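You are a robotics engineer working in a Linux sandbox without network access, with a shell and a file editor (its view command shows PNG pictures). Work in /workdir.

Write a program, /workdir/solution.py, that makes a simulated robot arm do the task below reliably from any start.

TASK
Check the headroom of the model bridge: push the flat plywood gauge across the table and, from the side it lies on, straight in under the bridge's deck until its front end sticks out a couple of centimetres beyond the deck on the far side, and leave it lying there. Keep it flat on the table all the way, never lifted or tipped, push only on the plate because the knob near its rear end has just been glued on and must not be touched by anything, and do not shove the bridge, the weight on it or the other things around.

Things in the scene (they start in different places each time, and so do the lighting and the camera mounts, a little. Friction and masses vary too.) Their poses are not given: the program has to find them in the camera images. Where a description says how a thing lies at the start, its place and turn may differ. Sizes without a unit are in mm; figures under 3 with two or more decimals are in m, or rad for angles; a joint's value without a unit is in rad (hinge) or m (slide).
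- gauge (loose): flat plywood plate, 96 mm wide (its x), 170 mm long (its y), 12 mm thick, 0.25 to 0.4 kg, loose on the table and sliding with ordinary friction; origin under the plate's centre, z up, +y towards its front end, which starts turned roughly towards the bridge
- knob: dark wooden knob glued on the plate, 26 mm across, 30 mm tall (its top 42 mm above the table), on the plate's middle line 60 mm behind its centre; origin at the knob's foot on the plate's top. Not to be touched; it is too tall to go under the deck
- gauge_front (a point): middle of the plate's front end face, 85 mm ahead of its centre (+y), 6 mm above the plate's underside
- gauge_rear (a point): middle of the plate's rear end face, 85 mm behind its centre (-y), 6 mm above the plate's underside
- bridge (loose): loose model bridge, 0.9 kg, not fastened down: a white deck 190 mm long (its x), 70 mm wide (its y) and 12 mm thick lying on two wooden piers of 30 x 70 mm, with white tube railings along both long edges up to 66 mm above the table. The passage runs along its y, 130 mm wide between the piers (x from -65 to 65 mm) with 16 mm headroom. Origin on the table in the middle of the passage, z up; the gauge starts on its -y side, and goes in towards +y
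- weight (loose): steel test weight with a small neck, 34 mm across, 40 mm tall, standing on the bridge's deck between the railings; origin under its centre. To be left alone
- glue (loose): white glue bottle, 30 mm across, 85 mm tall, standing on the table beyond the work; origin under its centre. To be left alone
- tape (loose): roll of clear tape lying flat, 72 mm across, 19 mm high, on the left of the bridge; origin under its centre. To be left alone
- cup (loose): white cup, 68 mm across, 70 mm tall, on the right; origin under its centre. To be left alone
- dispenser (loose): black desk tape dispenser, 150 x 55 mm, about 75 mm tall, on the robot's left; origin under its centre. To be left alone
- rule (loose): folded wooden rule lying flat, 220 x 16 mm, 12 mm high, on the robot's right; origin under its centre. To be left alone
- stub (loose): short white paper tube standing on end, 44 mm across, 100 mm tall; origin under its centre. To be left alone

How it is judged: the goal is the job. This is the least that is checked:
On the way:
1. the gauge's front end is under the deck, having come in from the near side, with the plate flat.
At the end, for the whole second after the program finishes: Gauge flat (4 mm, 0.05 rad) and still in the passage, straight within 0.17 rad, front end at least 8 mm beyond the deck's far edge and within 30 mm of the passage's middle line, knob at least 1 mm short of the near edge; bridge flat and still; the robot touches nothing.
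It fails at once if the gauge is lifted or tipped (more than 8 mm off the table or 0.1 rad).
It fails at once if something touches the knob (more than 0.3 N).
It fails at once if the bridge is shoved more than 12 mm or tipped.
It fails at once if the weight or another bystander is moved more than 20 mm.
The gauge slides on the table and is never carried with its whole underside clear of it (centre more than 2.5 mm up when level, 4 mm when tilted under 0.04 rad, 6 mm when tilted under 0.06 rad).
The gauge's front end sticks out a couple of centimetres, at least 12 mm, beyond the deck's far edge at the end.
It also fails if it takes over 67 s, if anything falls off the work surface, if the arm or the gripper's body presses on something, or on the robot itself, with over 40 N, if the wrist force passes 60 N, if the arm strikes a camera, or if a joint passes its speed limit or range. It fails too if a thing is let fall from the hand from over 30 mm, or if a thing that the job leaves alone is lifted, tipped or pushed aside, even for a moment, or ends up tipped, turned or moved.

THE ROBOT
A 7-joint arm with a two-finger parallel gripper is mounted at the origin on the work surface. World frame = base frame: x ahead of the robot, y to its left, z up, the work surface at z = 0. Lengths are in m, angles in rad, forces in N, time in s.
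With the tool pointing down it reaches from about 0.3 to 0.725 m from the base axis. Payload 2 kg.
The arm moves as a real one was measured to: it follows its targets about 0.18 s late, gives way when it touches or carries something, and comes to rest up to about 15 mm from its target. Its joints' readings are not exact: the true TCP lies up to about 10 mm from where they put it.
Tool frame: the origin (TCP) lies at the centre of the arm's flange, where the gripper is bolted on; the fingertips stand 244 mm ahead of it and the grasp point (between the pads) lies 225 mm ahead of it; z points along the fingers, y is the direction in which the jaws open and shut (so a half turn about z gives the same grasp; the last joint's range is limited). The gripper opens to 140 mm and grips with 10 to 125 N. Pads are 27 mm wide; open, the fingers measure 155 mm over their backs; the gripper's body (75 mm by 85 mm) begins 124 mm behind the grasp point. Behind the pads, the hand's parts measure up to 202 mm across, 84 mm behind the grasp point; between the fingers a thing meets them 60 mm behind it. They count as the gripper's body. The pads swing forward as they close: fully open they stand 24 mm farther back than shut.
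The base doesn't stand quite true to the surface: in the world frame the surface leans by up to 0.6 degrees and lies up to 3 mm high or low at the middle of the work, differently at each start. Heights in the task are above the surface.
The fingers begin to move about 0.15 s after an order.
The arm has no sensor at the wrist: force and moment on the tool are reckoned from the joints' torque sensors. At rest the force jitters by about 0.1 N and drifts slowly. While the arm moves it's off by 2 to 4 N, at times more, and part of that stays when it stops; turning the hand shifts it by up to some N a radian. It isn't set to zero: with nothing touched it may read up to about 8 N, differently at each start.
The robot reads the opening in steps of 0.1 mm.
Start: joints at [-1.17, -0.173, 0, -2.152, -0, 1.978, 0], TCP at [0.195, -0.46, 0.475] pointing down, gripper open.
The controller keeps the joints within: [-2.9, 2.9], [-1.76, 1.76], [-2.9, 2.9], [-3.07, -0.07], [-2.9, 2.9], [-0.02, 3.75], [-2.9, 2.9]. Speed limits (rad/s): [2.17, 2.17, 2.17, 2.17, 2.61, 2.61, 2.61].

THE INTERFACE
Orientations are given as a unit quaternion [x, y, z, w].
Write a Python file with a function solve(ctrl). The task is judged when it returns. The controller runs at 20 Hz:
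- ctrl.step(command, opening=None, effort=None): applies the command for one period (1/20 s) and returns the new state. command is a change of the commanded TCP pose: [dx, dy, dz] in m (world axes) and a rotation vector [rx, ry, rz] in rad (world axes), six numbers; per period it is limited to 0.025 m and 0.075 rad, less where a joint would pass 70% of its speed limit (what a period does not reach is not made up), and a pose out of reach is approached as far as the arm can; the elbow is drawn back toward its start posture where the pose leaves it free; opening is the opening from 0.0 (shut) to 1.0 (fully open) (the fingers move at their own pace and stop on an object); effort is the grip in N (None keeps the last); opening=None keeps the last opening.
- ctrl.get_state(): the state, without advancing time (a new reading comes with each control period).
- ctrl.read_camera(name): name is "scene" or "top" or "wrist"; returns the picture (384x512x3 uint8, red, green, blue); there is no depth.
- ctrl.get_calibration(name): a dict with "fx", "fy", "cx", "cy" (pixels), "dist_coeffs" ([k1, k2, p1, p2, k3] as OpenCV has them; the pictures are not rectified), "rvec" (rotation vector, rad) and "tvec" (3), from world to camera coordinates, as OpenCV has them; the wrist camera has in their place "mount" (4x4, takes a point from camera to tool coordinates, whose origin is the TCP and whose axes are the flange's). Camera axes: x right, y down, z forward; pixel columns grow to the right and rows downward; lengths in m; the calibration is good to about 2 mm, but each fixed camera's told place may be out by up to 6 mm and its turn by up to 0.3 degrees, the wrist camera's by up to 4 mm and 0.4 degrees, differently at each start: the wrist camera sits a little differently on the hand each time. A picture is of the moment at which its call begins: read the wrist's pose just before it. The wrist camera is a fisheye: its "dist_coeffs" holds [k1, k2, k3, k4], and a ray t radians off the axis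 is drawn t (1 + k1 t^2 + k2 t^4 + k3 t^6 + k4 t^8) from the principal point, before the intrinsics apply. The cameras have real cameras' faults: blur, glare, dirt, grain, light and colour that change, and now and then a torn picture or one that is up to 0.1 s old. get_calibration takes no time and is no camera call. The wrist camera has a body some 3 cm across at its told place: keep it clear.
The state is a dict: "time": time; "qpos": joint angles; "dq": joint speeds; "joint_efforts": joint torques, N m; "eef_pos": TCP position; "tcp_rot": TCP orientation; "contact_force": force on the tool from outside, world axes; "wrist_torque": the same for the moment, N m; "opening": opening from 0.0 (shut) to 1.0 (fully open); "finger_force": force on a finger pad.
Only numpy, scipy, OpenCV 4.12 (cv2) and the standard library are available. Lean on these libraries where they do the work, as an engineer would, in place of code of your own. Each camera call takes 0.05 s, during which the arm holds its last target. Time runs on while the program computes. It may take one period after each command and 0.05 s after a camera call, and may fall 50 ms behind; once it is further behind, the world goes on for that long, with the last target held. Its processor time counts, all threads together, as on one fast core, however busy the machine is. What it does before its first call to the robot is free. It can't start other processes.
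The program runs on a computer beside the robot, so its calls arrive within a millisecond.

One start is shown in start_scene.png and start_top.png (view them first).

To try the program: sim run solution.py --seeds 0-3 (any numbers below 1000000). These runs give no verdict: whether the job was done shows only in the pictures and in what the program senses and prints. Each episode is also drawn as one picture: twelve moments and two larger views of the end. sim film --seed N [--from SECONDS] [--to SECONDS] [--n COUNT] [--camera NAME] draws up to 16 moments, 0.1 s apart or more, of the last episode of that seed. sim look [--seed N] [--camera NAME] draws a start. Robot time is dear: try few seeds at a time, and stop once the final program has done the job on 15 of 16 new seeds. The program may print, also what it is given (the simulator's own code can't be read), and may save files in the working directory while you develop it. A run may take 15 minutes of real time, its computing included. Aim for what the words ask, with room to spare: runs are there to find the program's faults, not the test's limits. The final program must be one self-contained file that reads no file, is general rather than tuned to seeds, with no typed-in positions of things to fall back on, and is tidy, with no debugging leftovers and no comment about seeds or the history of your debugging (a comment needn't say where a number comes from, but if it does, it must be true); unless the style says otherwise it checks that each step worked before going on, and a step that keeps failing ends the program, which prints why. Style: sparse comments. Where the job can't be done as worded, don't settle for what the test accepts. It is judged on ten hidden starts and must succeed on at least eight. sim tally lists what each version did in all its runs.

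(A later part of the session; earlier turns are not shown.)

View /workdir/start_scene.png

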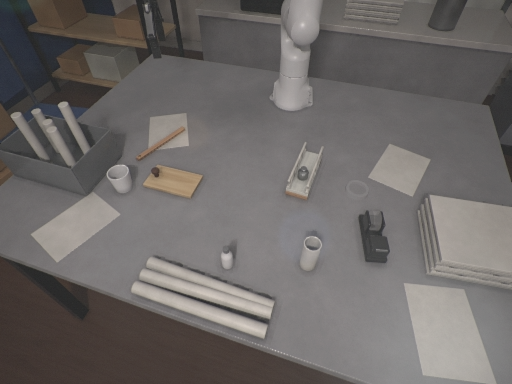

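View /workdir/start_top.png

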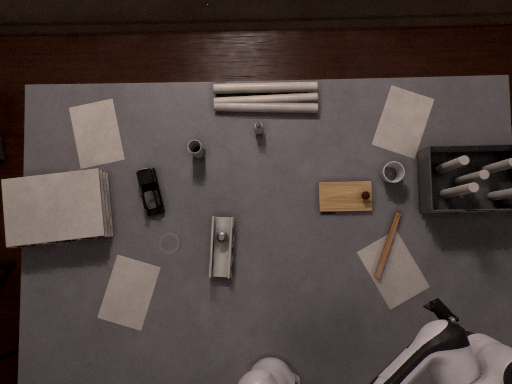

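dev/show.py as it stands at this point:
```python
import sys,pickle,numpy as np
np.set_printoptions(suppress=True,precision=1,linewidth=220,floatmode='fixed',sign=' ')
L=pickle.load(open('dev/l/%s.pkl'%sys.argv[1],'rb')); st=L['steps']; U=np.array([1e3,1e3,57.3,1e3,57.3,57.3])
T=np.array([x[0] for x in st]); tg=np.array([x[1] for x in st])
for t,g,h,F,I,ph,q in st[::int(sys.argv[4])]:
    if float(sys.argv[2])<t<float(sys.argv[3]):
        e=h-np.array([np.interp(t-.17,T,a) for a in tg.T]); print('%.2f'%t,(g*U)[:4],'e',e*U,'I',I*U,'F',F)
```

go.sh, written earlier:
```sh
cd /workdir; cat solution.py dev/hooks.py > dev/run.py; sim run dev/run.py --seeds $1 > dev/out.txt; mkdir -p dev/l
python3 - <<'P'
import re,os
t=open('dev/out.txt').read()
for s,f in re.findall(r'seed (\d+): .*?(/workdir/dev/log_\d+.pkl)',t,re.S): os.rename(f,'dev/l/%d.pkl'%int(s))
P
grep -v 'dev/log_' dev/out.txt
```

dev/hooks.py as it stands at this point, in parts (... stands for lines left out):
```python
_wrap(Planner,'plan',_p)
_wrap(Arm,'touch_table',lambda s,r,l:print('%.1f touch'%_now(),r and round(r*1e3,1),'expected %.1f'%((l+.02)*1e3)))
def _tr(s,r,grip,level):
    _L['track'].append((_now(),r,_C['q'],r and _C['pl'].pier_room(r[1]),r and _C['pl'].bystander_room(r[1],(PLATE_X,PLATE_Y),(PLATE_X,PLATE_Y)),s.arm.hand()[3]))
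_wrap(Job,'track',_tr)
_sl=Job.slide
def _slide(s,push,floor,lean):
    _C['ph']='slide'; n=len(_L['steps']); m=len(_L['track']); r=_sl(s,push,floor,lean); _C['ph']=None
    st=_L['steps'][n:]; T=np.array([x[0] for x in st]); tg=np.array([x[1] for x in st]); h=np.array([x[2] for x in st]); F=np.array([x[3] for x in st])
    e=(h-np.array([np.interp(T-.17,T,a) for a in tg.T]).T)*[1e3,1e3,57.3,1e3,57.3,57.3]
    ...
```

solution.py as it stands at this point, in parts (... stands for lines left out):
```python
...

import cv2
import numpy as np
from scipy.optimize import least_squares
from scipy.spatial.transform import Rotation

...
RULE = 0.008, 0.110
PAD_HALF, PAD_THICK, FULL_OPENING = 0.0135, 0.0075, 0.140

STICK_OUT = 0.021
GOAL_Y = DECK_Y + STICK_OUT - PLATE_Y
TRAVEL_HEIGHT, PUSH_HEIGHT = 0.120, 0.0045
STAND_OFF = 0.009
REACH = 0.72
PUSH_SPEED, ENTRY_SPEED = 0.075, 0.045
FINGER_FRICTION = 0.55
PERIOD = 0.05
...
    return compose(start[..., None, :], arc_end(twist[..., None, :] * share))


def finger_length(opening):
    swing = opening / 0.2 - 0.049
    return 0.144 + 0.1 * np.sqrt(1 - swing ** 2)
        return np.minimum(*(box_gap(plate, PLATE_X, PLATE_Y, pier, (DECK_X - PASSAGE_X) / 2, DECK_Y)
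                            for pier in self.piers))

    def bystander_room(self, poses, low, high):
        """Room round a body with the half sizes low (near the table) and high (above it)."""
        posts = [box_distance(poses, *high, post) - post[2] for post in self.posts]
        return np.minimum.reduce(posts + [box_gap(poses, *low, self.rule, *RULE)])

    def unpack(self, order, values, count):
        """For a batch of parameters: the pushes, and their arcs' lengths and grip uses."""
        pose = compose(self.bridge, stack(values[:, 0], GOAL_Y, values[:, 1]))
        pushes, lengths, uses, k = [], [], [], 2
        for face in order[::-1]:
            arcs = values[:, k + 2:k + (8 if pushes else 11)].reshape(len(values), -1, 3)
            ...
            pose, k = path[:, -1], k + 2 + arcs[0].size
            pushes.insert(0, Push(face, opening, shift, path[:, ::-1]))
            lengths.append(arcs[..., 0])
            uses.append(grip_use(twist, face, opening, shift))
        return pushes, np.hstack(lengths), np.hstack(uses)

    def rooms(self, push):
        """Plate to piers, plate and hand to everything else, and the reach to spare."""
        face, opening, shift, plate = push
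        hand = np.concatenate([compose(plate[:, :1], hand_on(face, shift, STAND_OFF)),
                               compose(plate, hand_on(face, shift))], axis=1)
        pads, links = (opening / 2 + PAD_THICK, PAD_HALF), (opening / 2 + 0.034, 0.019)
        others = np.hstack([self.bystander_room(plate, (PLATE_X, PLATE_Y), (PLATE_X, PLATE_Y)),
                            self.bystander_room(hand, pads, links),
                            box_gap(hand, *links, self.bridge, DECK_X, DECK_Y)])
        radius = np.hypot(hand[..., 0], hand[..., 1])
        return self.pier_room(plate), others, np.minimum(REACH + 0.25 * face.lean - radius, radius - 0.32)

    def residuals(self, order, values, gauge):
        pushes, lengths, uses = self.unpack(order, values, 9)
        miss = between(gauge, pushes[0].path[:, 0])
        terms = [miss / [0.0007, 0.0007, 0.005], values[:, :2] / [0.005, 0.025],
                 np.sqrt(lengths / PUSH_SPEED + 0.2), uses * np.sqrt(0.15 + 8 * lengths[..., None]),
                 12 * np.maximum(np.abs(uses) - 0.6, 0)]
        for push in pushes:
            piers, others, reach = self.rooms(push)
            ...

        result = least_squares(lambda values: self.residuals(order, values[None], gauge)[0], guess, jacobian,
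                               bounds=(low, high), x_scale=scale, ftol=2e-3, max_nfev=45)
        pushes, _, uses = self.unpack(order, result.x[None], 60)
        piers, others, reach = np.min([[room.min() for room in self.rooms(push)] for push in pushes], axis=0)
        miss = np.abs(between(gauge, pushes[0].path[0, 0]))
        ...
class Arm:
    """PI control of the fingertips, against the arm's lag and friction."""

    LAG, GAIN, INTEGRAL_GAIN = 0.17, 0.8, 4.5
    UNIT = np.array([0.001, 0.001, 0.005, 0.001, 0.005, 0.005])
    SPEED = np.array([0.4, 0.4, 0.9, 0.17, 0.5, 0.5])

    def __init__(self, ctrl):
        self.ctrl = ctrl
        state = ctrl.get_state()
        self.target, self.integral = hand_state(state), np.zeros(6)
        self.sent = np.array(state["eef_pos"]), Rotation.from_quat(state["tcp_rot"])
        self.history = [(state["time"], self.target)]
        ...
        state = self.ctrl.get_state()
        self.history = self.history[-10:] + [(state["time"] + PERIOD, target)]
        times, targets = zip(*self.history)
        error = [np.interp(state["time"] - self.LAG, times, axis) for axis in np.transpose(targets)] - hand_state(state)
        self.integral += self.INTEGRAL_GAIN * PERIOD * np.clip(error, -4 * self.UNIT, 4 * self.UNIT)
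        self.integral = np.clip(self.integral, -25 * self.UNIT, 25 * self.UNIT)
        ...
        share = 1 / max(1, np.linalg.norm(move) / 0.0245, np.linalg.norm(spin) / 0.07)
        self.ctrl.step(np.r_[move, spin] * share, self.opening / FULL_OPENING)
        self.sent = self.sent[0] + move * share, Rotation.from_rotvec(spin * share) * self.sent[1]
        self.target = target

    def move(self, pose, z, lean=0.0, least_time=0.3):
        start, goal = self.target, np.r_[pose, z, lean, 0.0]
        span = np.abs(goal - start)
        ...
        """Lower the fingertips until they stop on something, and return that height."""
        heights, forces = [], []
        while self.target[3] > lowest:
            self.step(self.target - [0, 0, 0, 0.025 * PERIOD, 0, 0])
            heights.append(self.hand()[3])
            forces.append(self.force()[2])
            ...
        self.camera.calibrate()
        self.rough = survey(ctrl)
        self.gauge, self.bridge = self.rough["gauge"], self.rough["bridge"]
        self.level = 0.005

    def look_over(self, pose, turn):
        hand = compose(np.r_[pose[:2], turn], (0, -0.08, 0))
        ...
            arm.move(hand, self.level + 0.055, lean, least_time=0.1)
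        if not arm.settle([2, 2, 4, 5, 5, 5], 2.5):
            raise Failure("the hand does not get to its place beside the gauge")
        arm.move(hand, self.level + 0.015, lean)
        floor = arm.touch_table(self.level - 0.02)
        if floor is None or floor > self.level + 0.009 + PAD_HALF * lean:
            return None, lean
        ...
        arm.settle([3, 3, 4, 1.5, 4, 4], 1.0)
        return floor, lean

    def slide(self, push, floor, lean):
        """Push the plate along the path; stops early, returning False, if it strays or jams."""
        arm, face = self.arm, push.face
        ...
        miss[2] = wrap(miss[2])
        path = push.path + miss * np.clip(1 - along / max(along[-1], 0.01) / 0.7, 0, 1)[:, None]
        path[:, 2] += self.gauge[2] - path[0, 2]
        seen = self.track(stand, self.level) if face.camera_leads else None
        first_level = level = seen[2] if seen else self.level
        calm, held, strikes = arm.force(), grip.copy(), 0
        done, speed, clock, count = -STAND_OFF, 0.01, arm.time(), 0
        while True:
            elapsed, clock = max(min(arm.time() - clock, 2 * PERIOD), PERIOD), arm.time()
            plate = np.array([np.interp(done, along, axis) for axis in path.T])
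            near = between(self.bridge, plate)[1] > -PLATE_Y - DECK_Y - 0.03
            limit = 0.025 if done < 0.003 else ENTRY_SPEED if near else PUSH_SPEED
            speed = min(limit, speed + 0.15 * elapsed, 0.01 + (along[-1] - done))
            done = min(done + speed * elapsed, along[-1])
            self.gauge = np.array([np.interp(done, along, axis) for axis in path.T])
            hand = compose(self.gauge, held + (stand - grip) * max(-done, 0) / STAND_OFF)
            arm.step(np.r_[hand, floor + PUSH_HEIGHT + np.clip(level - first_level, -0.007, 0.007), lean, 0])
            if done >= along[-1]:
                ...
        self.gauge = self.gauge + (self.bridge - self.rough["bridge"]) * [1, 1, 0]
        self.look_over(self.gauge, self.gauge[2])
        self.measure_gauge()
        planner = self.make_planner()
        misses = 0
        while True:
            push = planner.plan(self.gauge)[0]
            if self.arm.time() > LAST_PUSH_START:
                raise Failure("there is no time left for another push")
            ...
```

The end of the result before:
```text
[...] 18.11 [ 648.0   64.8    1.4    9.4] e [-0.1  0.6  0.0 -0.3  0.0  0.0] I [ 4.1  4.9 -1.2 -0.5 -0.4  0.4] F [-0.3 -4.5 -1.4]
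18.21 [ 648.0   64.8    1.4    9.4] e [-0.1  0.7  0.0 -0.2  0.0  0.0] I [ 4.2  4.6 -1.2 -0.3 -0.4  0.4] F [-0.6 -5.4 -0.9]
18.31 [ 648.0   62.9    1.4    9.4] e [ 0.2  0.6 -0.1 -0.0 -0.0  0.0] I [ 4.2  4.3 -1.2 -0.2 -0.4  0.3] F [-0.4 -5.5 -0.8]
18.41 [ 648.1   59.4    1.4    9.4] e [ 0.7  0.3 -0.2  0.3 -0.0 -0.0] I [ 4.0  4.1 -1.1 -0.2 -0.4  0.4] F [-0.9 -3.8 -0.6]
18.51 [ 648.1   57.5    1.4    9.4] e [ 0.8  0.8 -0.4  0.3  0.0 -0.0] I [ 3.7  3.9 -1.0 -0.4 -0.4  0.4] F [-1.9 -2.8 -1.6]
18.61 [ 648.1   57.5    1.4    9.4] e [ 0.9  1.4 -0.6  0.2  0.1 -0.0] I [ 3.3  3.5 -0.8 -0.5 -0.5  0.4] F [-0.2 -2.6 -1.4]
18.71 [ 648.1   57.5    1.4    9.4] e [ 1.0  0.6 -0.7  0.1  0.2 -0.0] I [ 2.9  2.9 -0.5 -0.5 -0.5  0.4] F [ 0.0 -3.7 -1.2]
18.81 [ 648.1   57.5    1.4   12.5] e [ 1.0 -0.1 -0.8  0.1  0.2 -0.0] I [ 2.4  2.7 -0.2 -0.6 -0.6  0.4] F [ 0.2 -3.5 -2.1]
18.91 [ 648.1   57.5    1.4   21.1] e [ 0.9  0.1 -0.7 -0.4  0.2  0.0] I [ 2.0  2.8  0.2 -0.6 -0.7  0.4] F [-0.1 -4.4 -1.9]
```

```bash
cd /workdir; python3 - <<'E'
s=open('solution.py').read()
def R(a,b):
    global s
    assert a in s,a
    s=s.replace(a,b)
R('from scipy.optimize','from scipy.ndimage import gaussian_filter1d\nfrom scipy.optimize')
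R('STICK_OUT = 0.021','STICK_OUT = 0.022')
R('0.120, 0.0045','0.120, 0.004')
R('PUSH_SPEED, ENTRY_SPEED = 0.075, 0.045','PUSH_SPEED, TIGHT_SPEED = 0.055, 0.030')
R('np.sqrt(lengths / PUSH_SPEED + 0.2)','np.sqrt(14 * lengths + 0.2)')
R('LAG, GAIN, INTEGRAL_GAIN = 0.17, 0.8, 4.5','LAG, GAIN, INTEGRAL_GAIN = 0.17, 0.6, 4.0')
R('SPEED = np.array([0.4, 0.4, 0.9, 0.17, 0.5, 0.5])','SPEED = np.array([0.35, 0.35, 0.9, 0.13, 0.4, 0.4])')
R('self.target, self.integral = hand_state(state), np.zeros(6)','self.target, self.integral, self.error = hand_state(state), np.zeros(6), np.zeros(6)')
R('''        self.target = target

''','''        self.target, self.error = target, error

''')
R('''        arm.move(hand, self.level + 0.015, lean)
''','''        arm.move(hand, self.level + 0.015, lean, least_time=1.0)
''')
R('0.025 * PERIOD','0.018 * PERIOD')
R('''            uses.append(grip_use(twist, face, opening, shift))
        return pushes, np.hstack(lengths), np.hstack(uses)''','''            uses.append(grip_use(twist, face, opening, shift))
            kinks.append(np.diff(arcs[..., 1] + (face.depth + PAD_HALF) * arcs[..., 2]))
        return pushes, np.hstack(lengths), np.hstack(uses), np.hstack(kinks)''')
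R('pushes, lengths, uses, k = [], [], [], 2','pushes, lengths, uses, kinks, k = [], [], [], [], 2')
R("the pushes, and their arcs' lengths and grip uses.","the pushes, their arcs' lengths and grip uses, and the kinks between arcs.")
R('pushes, lengths, uses = self.unpack','pushes, lengths, uses, kinks = self.unpack')
R('pushes, _, uses = self.unpack','pushes, _, uses, _ = self.unpack')
R('12 * np.maximum(np.abs(uses) - 0.6, 0)]','12 * np.maximum(np.abs(uses) - 0.6, 0), 1.5 * kinks]')
a=s.index('    def slide('); b=s.index('        seen = self.track(stand')
s=s[:a]+'''    def smooth_path(self, push):
        """The planned path in steps of about a millimetre, smoothed and starting where the plate really is."""
        along = np.r_[0, np.cumsum(np.linalg.norm(np.diff(push.path, axis=0) * [1, 1, 0.1], axis=1) + 1e-9)]
        even = np.linspace(0, along[-1], int(along[-1] / 0.001) + 2)
        miss = self.gauge - push.path[0]
        path = pose_at(even, along, push.path) + [0, 0, miss[2] - wrap(miss[2])]
        path += (self.gauge - path[0]) * np.clip(1 - even / max(0.7 * along[-1], 0.02), 0, 1)[:, None]
        padded = np.pad(path, ((24, 24), (0, 0)), mode="reflect", reflect_type="odd")
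        return even, gaussian_filter1d(padded, 6, axis=0)[24:-24]

    def slide(self, push, floor, lean):
        """Push the plate along the path; stops early, returning False, if it strays or jams."""
        arm, face = self.arm, push.face
        grip = hand_on(face, push.shift)
        stand = hand_on(face, push.shift, STAND_OFF)
        along, path = self.smooth_path(push)
        room = np.minimum(self.planner.pier_room(path), self.planner.hand_room(push, compose(path, grip)))
        limits = np.interp(np.minimum(room, self.planner.plate_room(path)), [0.02, 0.05], [TIGHT_SPEED, PUSH_SPEED])
'''+s[b:]
a=s.index('            plate = np.array([np.interp(done'); b=s.index('            hand = compose(self.gauge, held')
s=s[:a]+'''            limit = 0.02 if done < 0.003 else np.interp(done, along, limits)
            limit /= 1 + np.sum((arm.error / arm.UNIT / [4, 4, 4, 2, 6, 6]) ** 2)
            speed = min(max(limit, 0.008), speed + 0.08 * elapsed, 0.008 + (along[-1] - done))
            done = min(done + speed * elapsed, along[-1])
            self.gauge = pose_at(done, along, path)
'''+s[b:]
R('def finger_length','''def pose_at(place_on_path, along, path):
    return stack(*(np.interp(place_on_path, along, axis) for axis in np.transpose(path)))


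def finger_length''')
R('''[np.interp(state["time"] - self.LAG, times, axis) for axis in np.transpose(targets)] - hand_state(state)''','''pose_at(state["time"] - self.LAG, times, targets) - hand_state(state)''')
a=s.index('    def bystander_room'); b=s.index('    def unpack')
s=s[:a]+'''    def post_room(self, poses, half_x, half_y):
        return np.minimum.reduce([box_distance(poses, half_x, half_y, post) - post[2] for post in self.posts])

    def plate_room(self, plate):
        return np.minimum(self.post_room(plate, PLATE_X, PLATE_Y), box_gap(plate, PLATE_X, PLATE_Y, self.rule, *RULE))

    def hand_room(self, push, hand):
        """Only the pads are low enough to meet the rule; the wider links meet the tall things."""
        pads, links = (push.opening / 2 + PAD_THICK, PAD_HALF), (push.opening / 2 + 0.034, 0.019)
        return np.minimum.reduce([box_gap(hand, *pads, self.rule, *RULE), self.post_room(hand, *links),
                                  box_gap(hand, *links, self.bridge, DECK_X, DECK_Y)])

'''+s[b:]
a=s.index('        pads, links = (opening / 2'); b=s.index('        radius = np.hypot(hand[..., 0]')
s=s[:a]+'        others = np.hstack([self.plate_room(plate), self.hand_room(push, hand)])\n'+s[b:]
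R('face, opening, shift, plate = push','face, _, shift, plate = push')
R('        planner = self.make_planner()','        self.planner = self.make_planner()')
R('push = planner.plan','push = self.planner.plan')
R('        self.level = 0.005\n','        self.level, self.planner = 0.005, None\n')
open('solution.py','w').write(s)
h=open('dev/hooks.py').read()
h=h.replace("_C['pl'].bystander_room(r[1],(PLATE_X,PLATE_Y),(PLATE_X,PLATE_Y))","min(_C['pl'].plate_room(r[1]),_C['pl'].hand_room(_C['push'],compose(r[1],r[0])))").replace("_C['ph']='slide';","_C['ph']='slide'; _C['push']=push;")
open('dev/hooks.py','w').write(h)
E
bash dev/go.sh 2,6,14
```

```text
seed 2: ran (39.58 s, 0.17 s of it while the program computed)
  peaks (forces smoothed over 0.04 s; joint_speed as a share of its limit): {'wrist_N': 6.97, 'joint_speed': 0.63}
  printed:
    mount [-1.8 -0.2  1.2]
    4.1 bridge [629.4 150.7   1.9] lvl 1.5 was [628.5 160.5   2.5] q0.99
    5.4 gauge [588.1 -25.   -6.3] lvl 3.8 was [591.1 -24.1  -6. ] q1.00
    5.5 plan [ -47.  -174.2   -8.2] [('left', 100, 2, [48.0, 32.0, 154.0]), ('rear', 60, -6, [17.0, 17.0, 87.0])]
    12.3 touch 3.1 expected 3.8
    16.0 slide True lean 0.00 err lo [-4.4 -0.6 -0.5 -0.6 -0.3  0.1] hi [2.  0.5 0.1 5.  0.4 0.1] F [3.  1.8 3.3]
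    19.6 gauge [627.8 -25.3  -2.1] lvl 5.0 was [626.9 -26.   -1.4] q1.00
    19.6 plan [  -7.4 -175.9   -4. ] [('rear', 61, -6, [17.0, 17.0, 86.0])]
    23.7 gauge [626.8 -24.3  -1.8] lvl 2.9 was [627.8 -25.3  -2.1] q0.98
    26.5 touch 3.3 expected 2.9
    35.3 slide True lean 0.00 err lo [-2.8 -4.  -0.1 -2.2 -0.1 -0.4] hi [2.7 1.5 0.2 1.6 0.1 0.3] F [2.4 3.1 4.4]
         track 29/29 slip lo [1.8 0.2 0.2] hi [2.1 0.4 0.3] height 1.7..5.3 dlevel 1.4 pier 13.8 other 14.9
    38.0 bridge [628.7 150.7   1.9] lvl 1.9 was [629.4 150.7   1.9] q0.99
    38.1 gauge [632.  119.9   1.3] lvl 5.9 was [630.2 122.7   1.8] q1.00
    Done: the gauge sticks out 19 mm, +3 mm off the middle, skew -0.011 rad.
seed 6: ran (37.29 s, 0.39 s of it while the program computed)
  peaks (forces smoothed over 0.04 s; joint_speed as a share of its limit): {'wrist_N': 7.24, 'joint_speed': 0.39}
  printed:
    mount [0.6 0.4 4.8]
    3.8 bridge [650.8  20.8  -1.4] lvl 3.1 was [643.8  26.3  -1.1] q1.00
    5.2 gauge [ 695.8 -154.1  -13. ] lvl 3.7 was [ 699.5 -151.1  -12.2] q1.00
    5.3 plan [  49.4 -173.7  -11.5] [('right', 100, 1, [43.0, 26.0, -1.0]), ('rear', 72, 0, [17.0, 56.0, 30.0])]
    9.4 gauge [ 698.  -148.7  -12.4] lvl 5.4 was [ 695.8 -154.1  -13. ] q1.00
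    11.8 touch 10.7 expected 5.4
    15.9 slide True lean 0.25 err lo [-0.8 -1.9 -0.1 -1.2 -0.4 -0. ] hi [7.1 0.5 0.1 0.3 0.4 0.3] F [3.6 2.9 2.8]
         track 9/9 slip lo [ 1.7 -0.8 -0.1] hi [ 1.7 -0.6  0.1] height 2.8..4.2 dlevel 0.3 pier 43.3 other 20.0
    19.5 gauge [ 645.6 -150.2   -2.6] lvl 5.5 was [ 646.7 -143.9   -2.1] q1.00
    19.5 plan [  -0.9 -171.1   -1.1] [('rear', 72, 0, [17.0, 50.0, 29.0])]
    23.6 gauge [ 643.6 -147.8   -2.3] lvl 3.3 was [ 645.6 -150.2   -2.6] q0.97
    26.0 touch 6.9 expected 3.3
    33.1 slide True lean 0.00 err lo [-2.3 -1.9 -0.1 -1.7 -0.2 -0.5] hi [3.4 1.4 0.1 0.9 0.1 0.5] F [1.9 3.  2.5]
         track 22/22 slip lo [ 1.3  0.2 -0.3] hi [1.5 0.7 0.2] height 2.9..4.2 dlevel 0.8 pier 15.1 other 51.6
    35.7 bridge [650.1  20.7  -1.5] lvl 3.1 was [650.8  20.8  -1.4] q0.99
    35.8 gauge [650.5 -10.8  -1.7] lvl 5.3 was [650.1  -7.2  -1.4] q1.00
    Done: the gauge sticks out 18 mm, +2 mm off the middle, skew -0.004 rad.
seed 14: ran (44.06 s, 1.91 s of it while the program computed)
  peaks (forces smoothed over 0.04 s; joint_speed as a share of its limit): {'wrist_N': 7.17, 'joint_speed': 0.63}
  printed:
    mount [-0.5 -0.1  2.6]
    4.2 bridge [668.1 166.8   2.1] lvl 1.4 was [656.4 178.8   2.9] q1.00
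    5.9 gauge [488.  -46.   21.2] lvl 1.8 was [492.8 -44.5  21.5] q1.00
    6.5 plan [-187.8 -206.1   19.1] [('left', 100, -5, [72.0, 22.0, 106.0]), ('rear', 53, -9, [9.0, 6.0, 67.0])]
    12.5 touch 3.6 expected 1.8
    18.5 slide True lean 0.00 err lo [-2.  -0.7 -0.2 -0.5 -0.2 -0.1] hi [1.7 1.4 0.5 4.3 0.3 0.2] F [3.4 2.8 3.9]
    22.1 gauge [628.6 -48.  -16.8] lvl 4.0 was [627.3 -45.7 -16.3] q1.00
    23.2 plan [ -47.3 -213.3  -18.9] [('rear', 52, -9, [9.0, 6.0, 66.0])]
    27.3 gauge [627.4 -45.1 -16.5] lvl 3.8 was [628.6 -48.  -16.8] q1.00
    30.3 touch 5.2 expected 3.8
    39.5 slide True lean 0.00 err lo [-3.  -2.9 -0.1 -0.4 -0.1 -0.5] hi [2.4 1.5 0.3 2.4 0.1 0.1] F [3.1 3.9 3.8]
         track 31/31 slip lo [-0.8  0.2 -0.1] hi [-0.   0.7  0.1] height 3.4..6.6 dlevel -0.8 pier 9.2 other 6.4
    42.5 bridge [667.1 166.7   2. ] lvl 0.8 was [668.1 166.8   2.1] q0.96
    42.6 gauge [663.9 135.1  -1. ] lvl 3.8 was [662.3 138.6  -0.5] q1.00
    Done: the gauge sticks out 18 mm, +0 mm off the middle, skew -0.054 rad.
seed 2 drawn, picture: /workdir/pics/film_38_2.png
seed 6 drawn, picture: /workdir/pics/film_38_6.png
seed 14 drawn, picture: /workdir/pics/film_38_14.png
3 run
```

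View /workdir/pics/film_38_14.png

```bash
cd /workdir; python3 dev/show.py 2 5 16.5 3; python3 - <<'E'
import pickle,cv2,numpy as np,sys
sys.path.insert(0,'/workdir'); import solution as S
I=[]
for n in (14,2,6):
    L=pickle.load(open('dev/l/%d.pkl'%n,'rb')); W=[p for p in L['pics'] if p[0]=='wrist'][3:]
    idx={14:(2,4,8,18),2:(0,2,4,12),6:(0,2,4,8)}[n]; r=[]
    for k in idx:
        _,st,im,ph=W[k]; T=np.eye(4);T[:3,:3]=S.Rotation.from_quat(st['tcp_rot']).as_matrix();T[:3,3]=st['eef_pos']
        v=S.View(im,L['cal']['wrist'],np.linalg.inv(T@L['mount']),True); im=im[...,::-1].copy()
        for x,y,_ in L['posts'][2:]:
            for z in (.003,.088):
                a=np.linspace(0,6.28,16); P=np.c_[x+.015*np.cos(a),y+.015*np.sin(a),z+0*a]
                for u in v.project(P): cv2.circle(im,tuple(u.round().astype(int).tolist()),0,(0,0,255))
        r.append(im)
    I.append(np.hstack(r))
cv2.imwrite('m.png',np.vstack(I))
E
```

View /workdir/m.png

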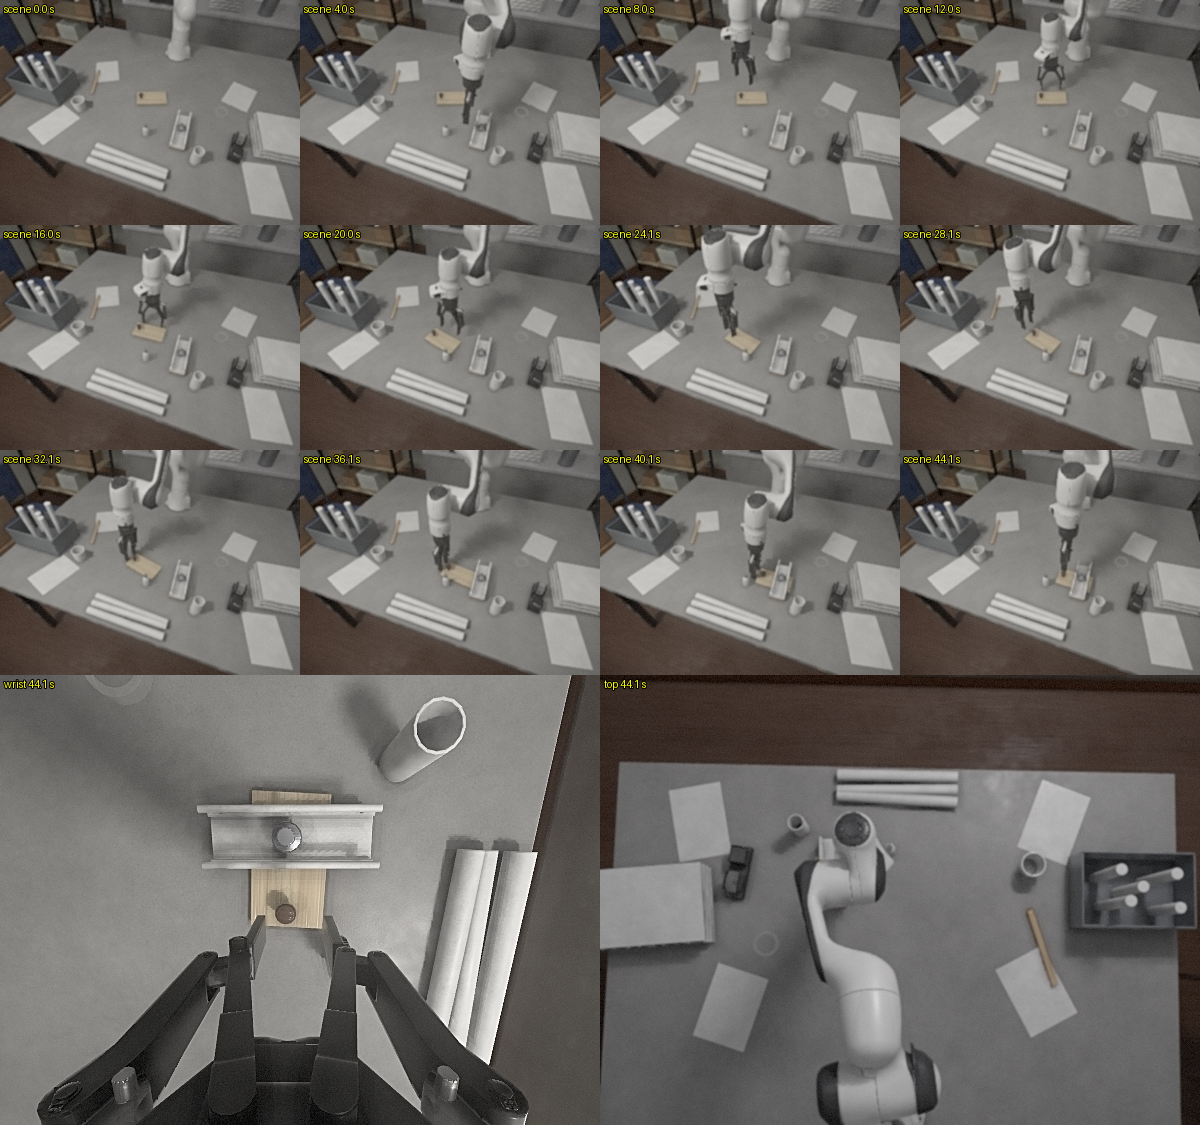

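```text
5.12 [ 582.7 -103.7   -6.0  121.5] e [-2.1 -2.1  0.0  0.0  0.0  0.1] I [-5.5  4.3  1.1  2.5 -0.8 -0.9] F [-0.5 -2.3 -4.4]
5.62 [ 582.1 -102.9   -5.2  121.5] e [-1.0  2.1  0.2  1.1 -0.0 -0.1] I [-5.0  2.3  0.9  1.8 -0.8 -0.9] F [-0.7 -1.5 -3.1]
5.78 [ 580.4 -100.7   -2.9  121.6] e [-1.3 -2.1 -0.0  0.9  0.1 -0.1] I [-4.3  1.8  0.8  1.2 -0.8 -0.8] F [-0.4 -2.3 -2.7]
5.92 [577.7 -97.2   0.8 121.7] e [-0.2 -2.5 -0.2  0.2  0.0  0.0] I [-3.7  3.4  0.8  0.7 -0.8 -0.8] F [-1.6 -2.1 -3.3]
6.08 [574.2 -92.6   5.7 121.8] e [ 1.3  0.6 -0.2 -1.4 -0.1  0.2] I [-3.9  4.3  1.0  0.9 -0.8 -0.8] F [-0.5 -0.8 -3.8]
6.22 [570.1 -87.1  11.4 122.0] e [ 1.7  1.4 -0.3 -1.8 -0.1  0.3] I [-4.9  3.6  1.1  1.9 -0.8 -1.0] F [ 1.1 -1.4 -3.8]
6.38 [565.3 -80.9  18.0 122.1] e [ 1.1 -0.8 -0.3 -0.3 -0.2  0.2] I [-5.8  3.1  1.3  2.8 -0.7 -1.1] F [-0.5 -1.0 -3.9]
6.53 [560.2 -74.2  25.0 122.3] e [ 0.2 -2.2 -0.4  1.2 -0.2  0.1] I [-6.3  4.0  1.5  2.6 -0.6 -1.2] F [-0.2 -2.0 -4.5]
6.67 [554.9 -67.2  32.5 122.5] e [-0.2 -0.9 -0.3  0.8 -0.2  0.1] I [-6.3  5.2  1.7  1.9 -0.5 -1.3] F [ 0.6 -1.8 -4.3]
6.83 [549.4 -60.0  40.1 122.7] e [ 0.1  0.9 -0.2 -0.5 -0.3  0.1] I [-6.3  5.3  1.9  1.7 -0.4 -1.4] F [-0.0 -1.1 -2.8]
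6.97 [543.9 -52.8  47.6 122.9] e [ 0.3  0.5 -0.1 -0.9 -0.3  0.1] I [-6.4  4.7  2.0  2.1 -0.2 -1.4] F [ 0.2 -1.4 -3.7]
7.12 [538.6 -45.9  55.0 123.1] e [ 0.4 -0.8 -0.2  0.0 -0.3  0.0] I [-6.6  4.7  2.1  2.5  0.0 -1.5] F [ 0.4 -0.0 -3.4]
7.28 [533.6 -39.3  61.9 123.3] e [ 0.1 -0.7 -0.1  0.7 -0.3 -0.1] I [-6.8  5.2  2.1  2.3  0.2 -1.4] F [ 0.6 -1.8 -3.1]
7.42 [529.1 -33.4  68.2 123.4] e [-0.1  0.5  0.0  0.4 -0.2 -0.1] I [-6.8  5.4  2.2  1.9  0.3 -1.4] F [ 0.2 -1.2 -4.8]
7.58 [525.1 -28.2  73.7 123.6] e [-0.3  0.9  0.1 -0.2 -0.2 -0.1] I [-6.7  5.0  2.2  1.7  0.5 -1.4] F [ 1.5 -0.0 -3.8]
7.72 [521.9 -24.0  78.1 123.7] e [-0.2  0.4  0.1 -0.3 -0.2 -0.1] I [-6.5  4.5  2.1  1.9  0.6 -1.3] F [-0.1 -0.5 -5.1]
7.88 [519.5 -20.9  81.4 123.8] e [-0.1  0.2  0.1  0.1 -0.2 -0.1] I [-6.4  4.4  2.1  2.1  0.7 -1.3] F [ 0.2 -0.8 -4.6]
8.03 [518.2 -19.1  83.3 123.8] e [-0.2  0.8  0.2  0.4 -0.1 -0.1] I [-6.4  4.1  2.0  1.9  0.8 -1.2] F [ 0.3  0.2 -3.9]
8.18 [517.9 -18.7  83.7 123.8] e [-0.5  0.7  0.2  0.2 -0.1 -0.0] I [-6.2  3.6  1.8  1.7  0.9 -1.2] F [-0.5 -0.2 -4.5]
8.32 [517.9 -18.7  83.7 123.8] e [-0.7 -0.1  0.4 -0.1 -0.0 -0.0] I [-5.9  3.3  1.7  1.7  0.9 -1.2] F [ 0.0  0.1 -4.7]
8.47 [517.9 -18.7  83.7 117.1] e [-0.5 -0.6  0.4 -0.2  0.0 -0.0] I [-5.5  3.5  1.4  1.7  0.9 -1.1] F [ 1.2 -0.1 -3.7]
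8.62 [517.9 -18.7  83.7 101.0] e [-0.9 -0.3  0.5  2.5  0.2 -0.0] I [-5.1  3.9  1.2  1.6  0.9 -1.1] F [-0.5 -0.8 -2.6]
8.78 [517.9 -18.7  83.7  81.7] e [-2.8  0.5  0.5  7.2  0.4 -0.1] I [-4.2  3.9  0.9 -0.5  0.7 -1.1] F [ 0.9  0.2 -3.4]
8.93 [517.9 -18.7  83.7  65.6] e [-3.2  1.4  0.5  5.3  0.2 -0.3] I [-2.4  3.4  0.6 -2.9  0.5 -1.0] F [ 0.2  0.4 -4.0]
9.07 [517.9 -18.7  83.7  58.8] e [-1.9  1.8  0.4 -0.8 -0.2 -0.6] I [-0.7  2.4  0.3 -4.6  0.4 -0.7] F [-0.6  1.8 -3.9]
9.22 [517.9 -18.7  83.7  58.8] e [-1.0  1.9  0.3 -5.4 -0.4 -0.7] I [ 0.3  1.3  0.1 -3.1  0.6 -0.3] F [-0.1 -0.5 -5.8]
9.38 [517.9 -18.7  83.7  58.8] e [ 0.1  2.4  0.3 -5.1 -0.2 -0.7] I [ 0.7  0.1 -0.1 -0.7  0.8  0.1] F [-0.7  1.1 -3.1]
9.53 [517.9 -18.7  83.7  58.8] e [ 1.3  2.4  0.2 -2.8  0.1 -0.5] I [ 0.4 -1.4 -0.3  1.6  0.8  0.5] F [-1.1 -1.3 -4.2]
9.68 [517.9 -18.7  83.7  58.8] e [ 2.3  1.2  0.1 -0.9  0.3 -0.2] I [-0.6 -2.6 -0.4  2.9  0.7  0.7] F [-0.5  1.2 -3.0]
9.82 [517.9 -18.7  83.7  58.8] e [ 2.4  0.2  0.0 -0.6  0.4 -0.2] I [-2.0 -3.1 -0.4  3.3  0.5  0.8] F [-0.8  0.9 -3.8]
9.97 [517.9 -18.7  83.7  58.8] e [ 2.3 -0.1 -0.0 -0.6  0.3 -0.1] I [-3.4 -3.1 -0.4  3.7  0.3  0.9] F [-0.0 -0.4 -4.9]
10.12 [517.9 -18.7  83.7  58.6] e [ 1.3  0.4  0.0 -0.9  0.2 -0.1] I [-4.7 -3.2 -0.4  4.1  0.1  1.0] F [ 0.5 -0.1 -5.2]
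10.28 [517.9 -18.7  83.7  55.0] e [ 0.6  0.5  0.0 -0.8  0.1 -0.0] I [-5.3 -3.4 -0.5  4.7  0.0  1.0] F [ 0.2 -0.1 -5.4]
10.43 [517.9 -18.7  83.7  48.5] e [ 0.6 -0.1 -0.0  2.1  0.1  0.0] I [-5.6 -3.6 -0.5  4.8 -0.0  1.1] F [ 0.4 -0.4 -4.8]
10.57 [517.9 -18.7  83.7  40.3] e [-1.2 -0.6 -0.0  6.8 -0.1  0.1] I [-5.8 -3.4 -0.5  2.8 -0.0  1.0] F [ 0.1 -0.4 -4.4]
10.72 [517.9 -18.7  83.7  31.8] e [-3.6 -0.3 -0.0  6.9 -0.4  0.1] I [-4.4 -3.1 -0.4  0.4  0.1  1.0] F [-0.3  0.3 -3.9]
10.88 [517.9 -18.7  83.7  24.6] e [-2.3  0.1 -0.0  2.6 -0.2  0.1] I [-2.4 -3.0 -0.4 -2.0  0.3  0.9] F [-0.9  0.4 -5.6]
11.03 [517.9 -18.7  83.7  19.9] e [-1.1  0.1 -0.0 -1.1 -0.2  0.0] I [-1.3 -3.1 -0.4 -2.7  0.5  0.9] F [-0.7 -1.0 -3.5]
11.18 [517.9 -18.7  83.7  17.9] e [-0.6 -0.2 -0.0 -1.3 -0.2  0.0] I [-0.8 -3.0 -0.4 -1.9  0.6  0.9] F [ 0.5  0.7 -3.8]
11.32 [517.9 -18.7  83.7  15.2] e [ 0.3 -0.2 -0.0  0.4 -0.0  0.0] I [-0.6 -2.9 -0.4 -1.4  0.7  0.9] F [-0.5 -0.6 -2.5]
11.47 [517.9 -18.7  83.7  12.5] e [ 1.0 -0.0  0.0  2.6  0.1  0.0] I [-1.0 -2.9 -0.4 -2.2  0.7  0.9] F [-0.5 -0.9 -2.7]
11.62 [517.9 -18.7  83.7   9.8] e [ 0.4 -0.0  0.0  1.8  0.0  0.0] I [-1.5 -2.9 -0.4 -3.7  0.6  0.9] F [ 0.6  1.4 -3.7]
11.78 [517.9 -18.7  83.7   7.1] e [-0.4 -0.2 -0.0 -0.6 -0.0  0.0] I [-1.5 -2.8 -0.4 -4.3  0.6  0.9] F [ 1.3  0.2 -2.7]
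11.93 [517.9 -18.7  83.7   4.4] e [-0.3 -0.2 -0.0 -1.5 -0.1  0.0] I [-1.3 -2.7 -0.4 -3.7  0.6  0.8] F [-0.3 -0.2 -2.6]
12.07 [517.9 -18.7  83.7   1.7] e [ 0.1 -0.1  0.0 -0.2  0.0  0.0] I [-1.2 -2.6 -0.4 -3.0  0.7  0.8] F [ 1.1 -0.8 -4.0]
12.22 [517.9 -18.7  83.7  -1.0] e [ 0.4 -0.1  0.0  1.2  0.1  0.0] I [-1.3 -2.5 -0.4 -3.2  0.6  0.8] F [ 0.5  0.2 -3.6]
12.38 [517.9 -18.7  83.7   4.2] e [ 0.5 -0.1 -0.1  3.7  0.1  0.1] I [-1.6 -2.5 -0.4  0.0  0.6  0.8] F [-1.0  0.4  2.5]
12.53 [517.9 -18.7  83.7   7.1] e [ 0.6 -0.1 -0.1  1.9  0.1  0.1] I [-1.9 -2.4 -0.3 -0.0  0.6  0.7] F [ 0.4 -0.3 -3.2]
12.68 [517.9 -18.7  83.7   7.1] e [ 0.6 -0.1 -0.1 -3.8  0.1  0.1] I [-2.2 -2.4 -0.3  1.2  0.5  0.7] F [ 0.0 -0.4 -3.6]
12.82 [517.9 -18.7  83.7   7.1] e [ 1.2 -0.3 -0.1 -2.8  0.2  0.1] I [-2.7 -2.3 -0.2  3.3  0.4  0.6] F [-1.5 -0.1 -3.6]
12.97 [518.3 -18.8  83.7   7.1] e [ 2.4 -0.5 -0.1 -0.6  0.4  0.1] I [-3.7 -2.1 -0.2  4.6  0.3  0.6] F [-0.5  0.5 -4.4]
13.12 [520.2 -19.0  83.7   7.1] e [ 1.4 -0.4 -0.1  0.3  0.3  0.1] I [-5.1 -1.8 -0.1  4.7  0.0  0.5] F [-0.5 -0.5 -4.0]
13.28 [522.7 -19.3  83.7   7.1] e [-1.4 -0.2 -0.1  0.1  0.1  0.1] I [-5.3 -1.6 -0.1  4.6 -0.1  0.5] F [-0.8  0.4 -3.6]
13.43 [525.3 -19.6  83.7   7.1] e [-3.7 -0.2 -0.1  0.2  0.1  0.1] I [-4.0 -1.5  0.0  4.6 -0.2  0.4] F [-1.1 -0.8 -4.1]
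13.57 [526.9 -19.7  83.7   7.1] e [-4.2 -0.3 -0.1  2.1  0.2  0.1] I [-1.7 -1.3  0.1  4.2 -0.3  0.3] F [-0.5  0.3 -4.6]
13.72 [528.0 -20.0  83.8   7.1] e [-2.6 -0.4 -0.2  4.7  0.3  0.1] I [ 0.5 -1.1  0.2  2.4 -0.4  0.3] F [-0.8  0.4 -5.4]
13.88 [529.2 -20.2  84.0   7.1] e [-2.2 -0.1 -0.3  4.0  0.1  0.1] I [ 1.8 -0.9  0.3 -0.0 -0.5  0.2] F [-0.6  0.4 -3.2]
14.03 [530.5 -20.5  84.2   7.1] e [-3.0  0.4 -0.4  1.0 -0.2  0.1] I [ 3.4 -1.0  0.5 -1.8 -0.5  0.1] F [-2.7  0.1 -3.0]
14.18 [533.4 -21.1  84.6   7.1] e [-2.1  0.5 -0.4 -0.3 -0.2  0.1] I [ 5.1 -1.2  0.8 -2.0 -0.3  0.0] F [-0.3  0.4 -2.5]
14.32 [538.0 -22.1  85.2   7.1] e [-1.1  0.4 -0.3 -0.2 -0.1  0.1] I [ 6.1 -1.5  1.0 -1.9 -0.2 -0.1] F [-1.2  1.6 -4.0]
14.47 [543.0 -23.0  85.9   7.1] e [-0.9  0.3 -0.1 -0.2  0.0  0.1] I [ 6.7 -1.7  1.1 -1.7 -0.2 -0.1] F [-1.2 -0.2 -4.3]
14.62 [547.3 -23.7  86.4   7.1] e [-0.9  0.2 -0.1 -0.2 -0.0  0.1] I [ 7.3 -1.9  1.2 -1.6 -0.2 -0.2] F [-0.4  1.0 -3.8]
14.78 [551.0 -24.2  86.9   7.1] e [-0.1  0.1 -0.0 -0.1 -0.0  0.1] I [ 7.7 -2.0  1.2 -1.5 -0.2 -0.3] F [-2.4  1.9 -4.2]
14.93 [554.2 -24.6  87.2   7.1] e [ 0.5 -0.1  0.1 -0.1 -0.0  0.1] I [ 7.6 -2.0  1.2 -1.4 -0.2 -0.4] F [-2.0  0.8 -4.2]
15.07 [556.9 -25.0  87.6   7.1] e [ 0.3 -0.2  0.1 -0.1 -0.0  0.1] I [ 7.3 -1.9  1.2 -1.4 -0.2 -0.4] F [-2.4  2.0 -3.8]
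15.22 [559.2 -25.3  87.8   7.1] e [ 0.0 -0.3  0.1 -0.1 -0.0  0.1] I [ 7.2 -1.8  1.2 -1.3 -0.2 -0.5] F [-1.8  0.5 -3.6]
15.38 [561.2 -25.5  88.1   7.1] e [ 0.0 -0.3  0.1 -0.0 -0.0  0.1] I [ 7.2 -1.7  1.1 -1.3 -0.2 -0.6] F [-0.9  1.2 -3.2]
15.53 [562.9 -25.7  88.3   7.1] e [ 0.1 -0.4  0.1 -0.1 -0.0  0.1] I [ 7.2 -1.5  1.0 -1.2 -0.2 -0.7] F [-2.3  1.5 -2.7]
15.68 [564.4 -25.9  88.4   7.1] e [ 0.1 -0.4  0.1 -0.0 -0.0  0.1] I [ 7.1 -1.2  1.0 -1.2 -0.1 -0.8] F [-1.4  0.8 -3.6]
15.82 [565.4 -26.0  88.6   7.1] e [ 0.1 -0.5  0.1 -0.0 -0.0  0.1] I [ 7.1 -1.0  0.9 -1.2 -0.1 -0.9] F [-2.6  1.9 -4.3]
15.97 [565.4 -26.0  88.6   7.1] e [ 0.0 -0.5  0.0 -0.1 -0.0  0.1] I [ 7.0 -0.6  0.9 -1.2 -0.1 -1.0] F [-2.2  1.4 -2.7]
16.12 [563.4 -26.0  88.6   7.1] e [ 0.4 -0.5  0.0 -0.1 -0.0  0.1] I [ 6.9 -0.3  0.9 -1.1 -0.1 -1.0] F [-2.4  1.1 -2.3]
16.27 [558.2 -26.2  88.6   7.1] e [ 1.8 -0.4  0.0 -0.1 -0.0  0.0] I [ 6.6 -0.0  0.8 -1.0 -0.1 -1.1] F [-1.9  0.5 -2.6]
16.43 [557.6 -26.3  88.6   7.1] e [ 7.0 -0.2  0.0 -0.1 -0.0 -0.0] I [ 4.8  0.2  0.8 -0.9 -0.1 -1.1] F [-1.5  1.0 -2.8]
```

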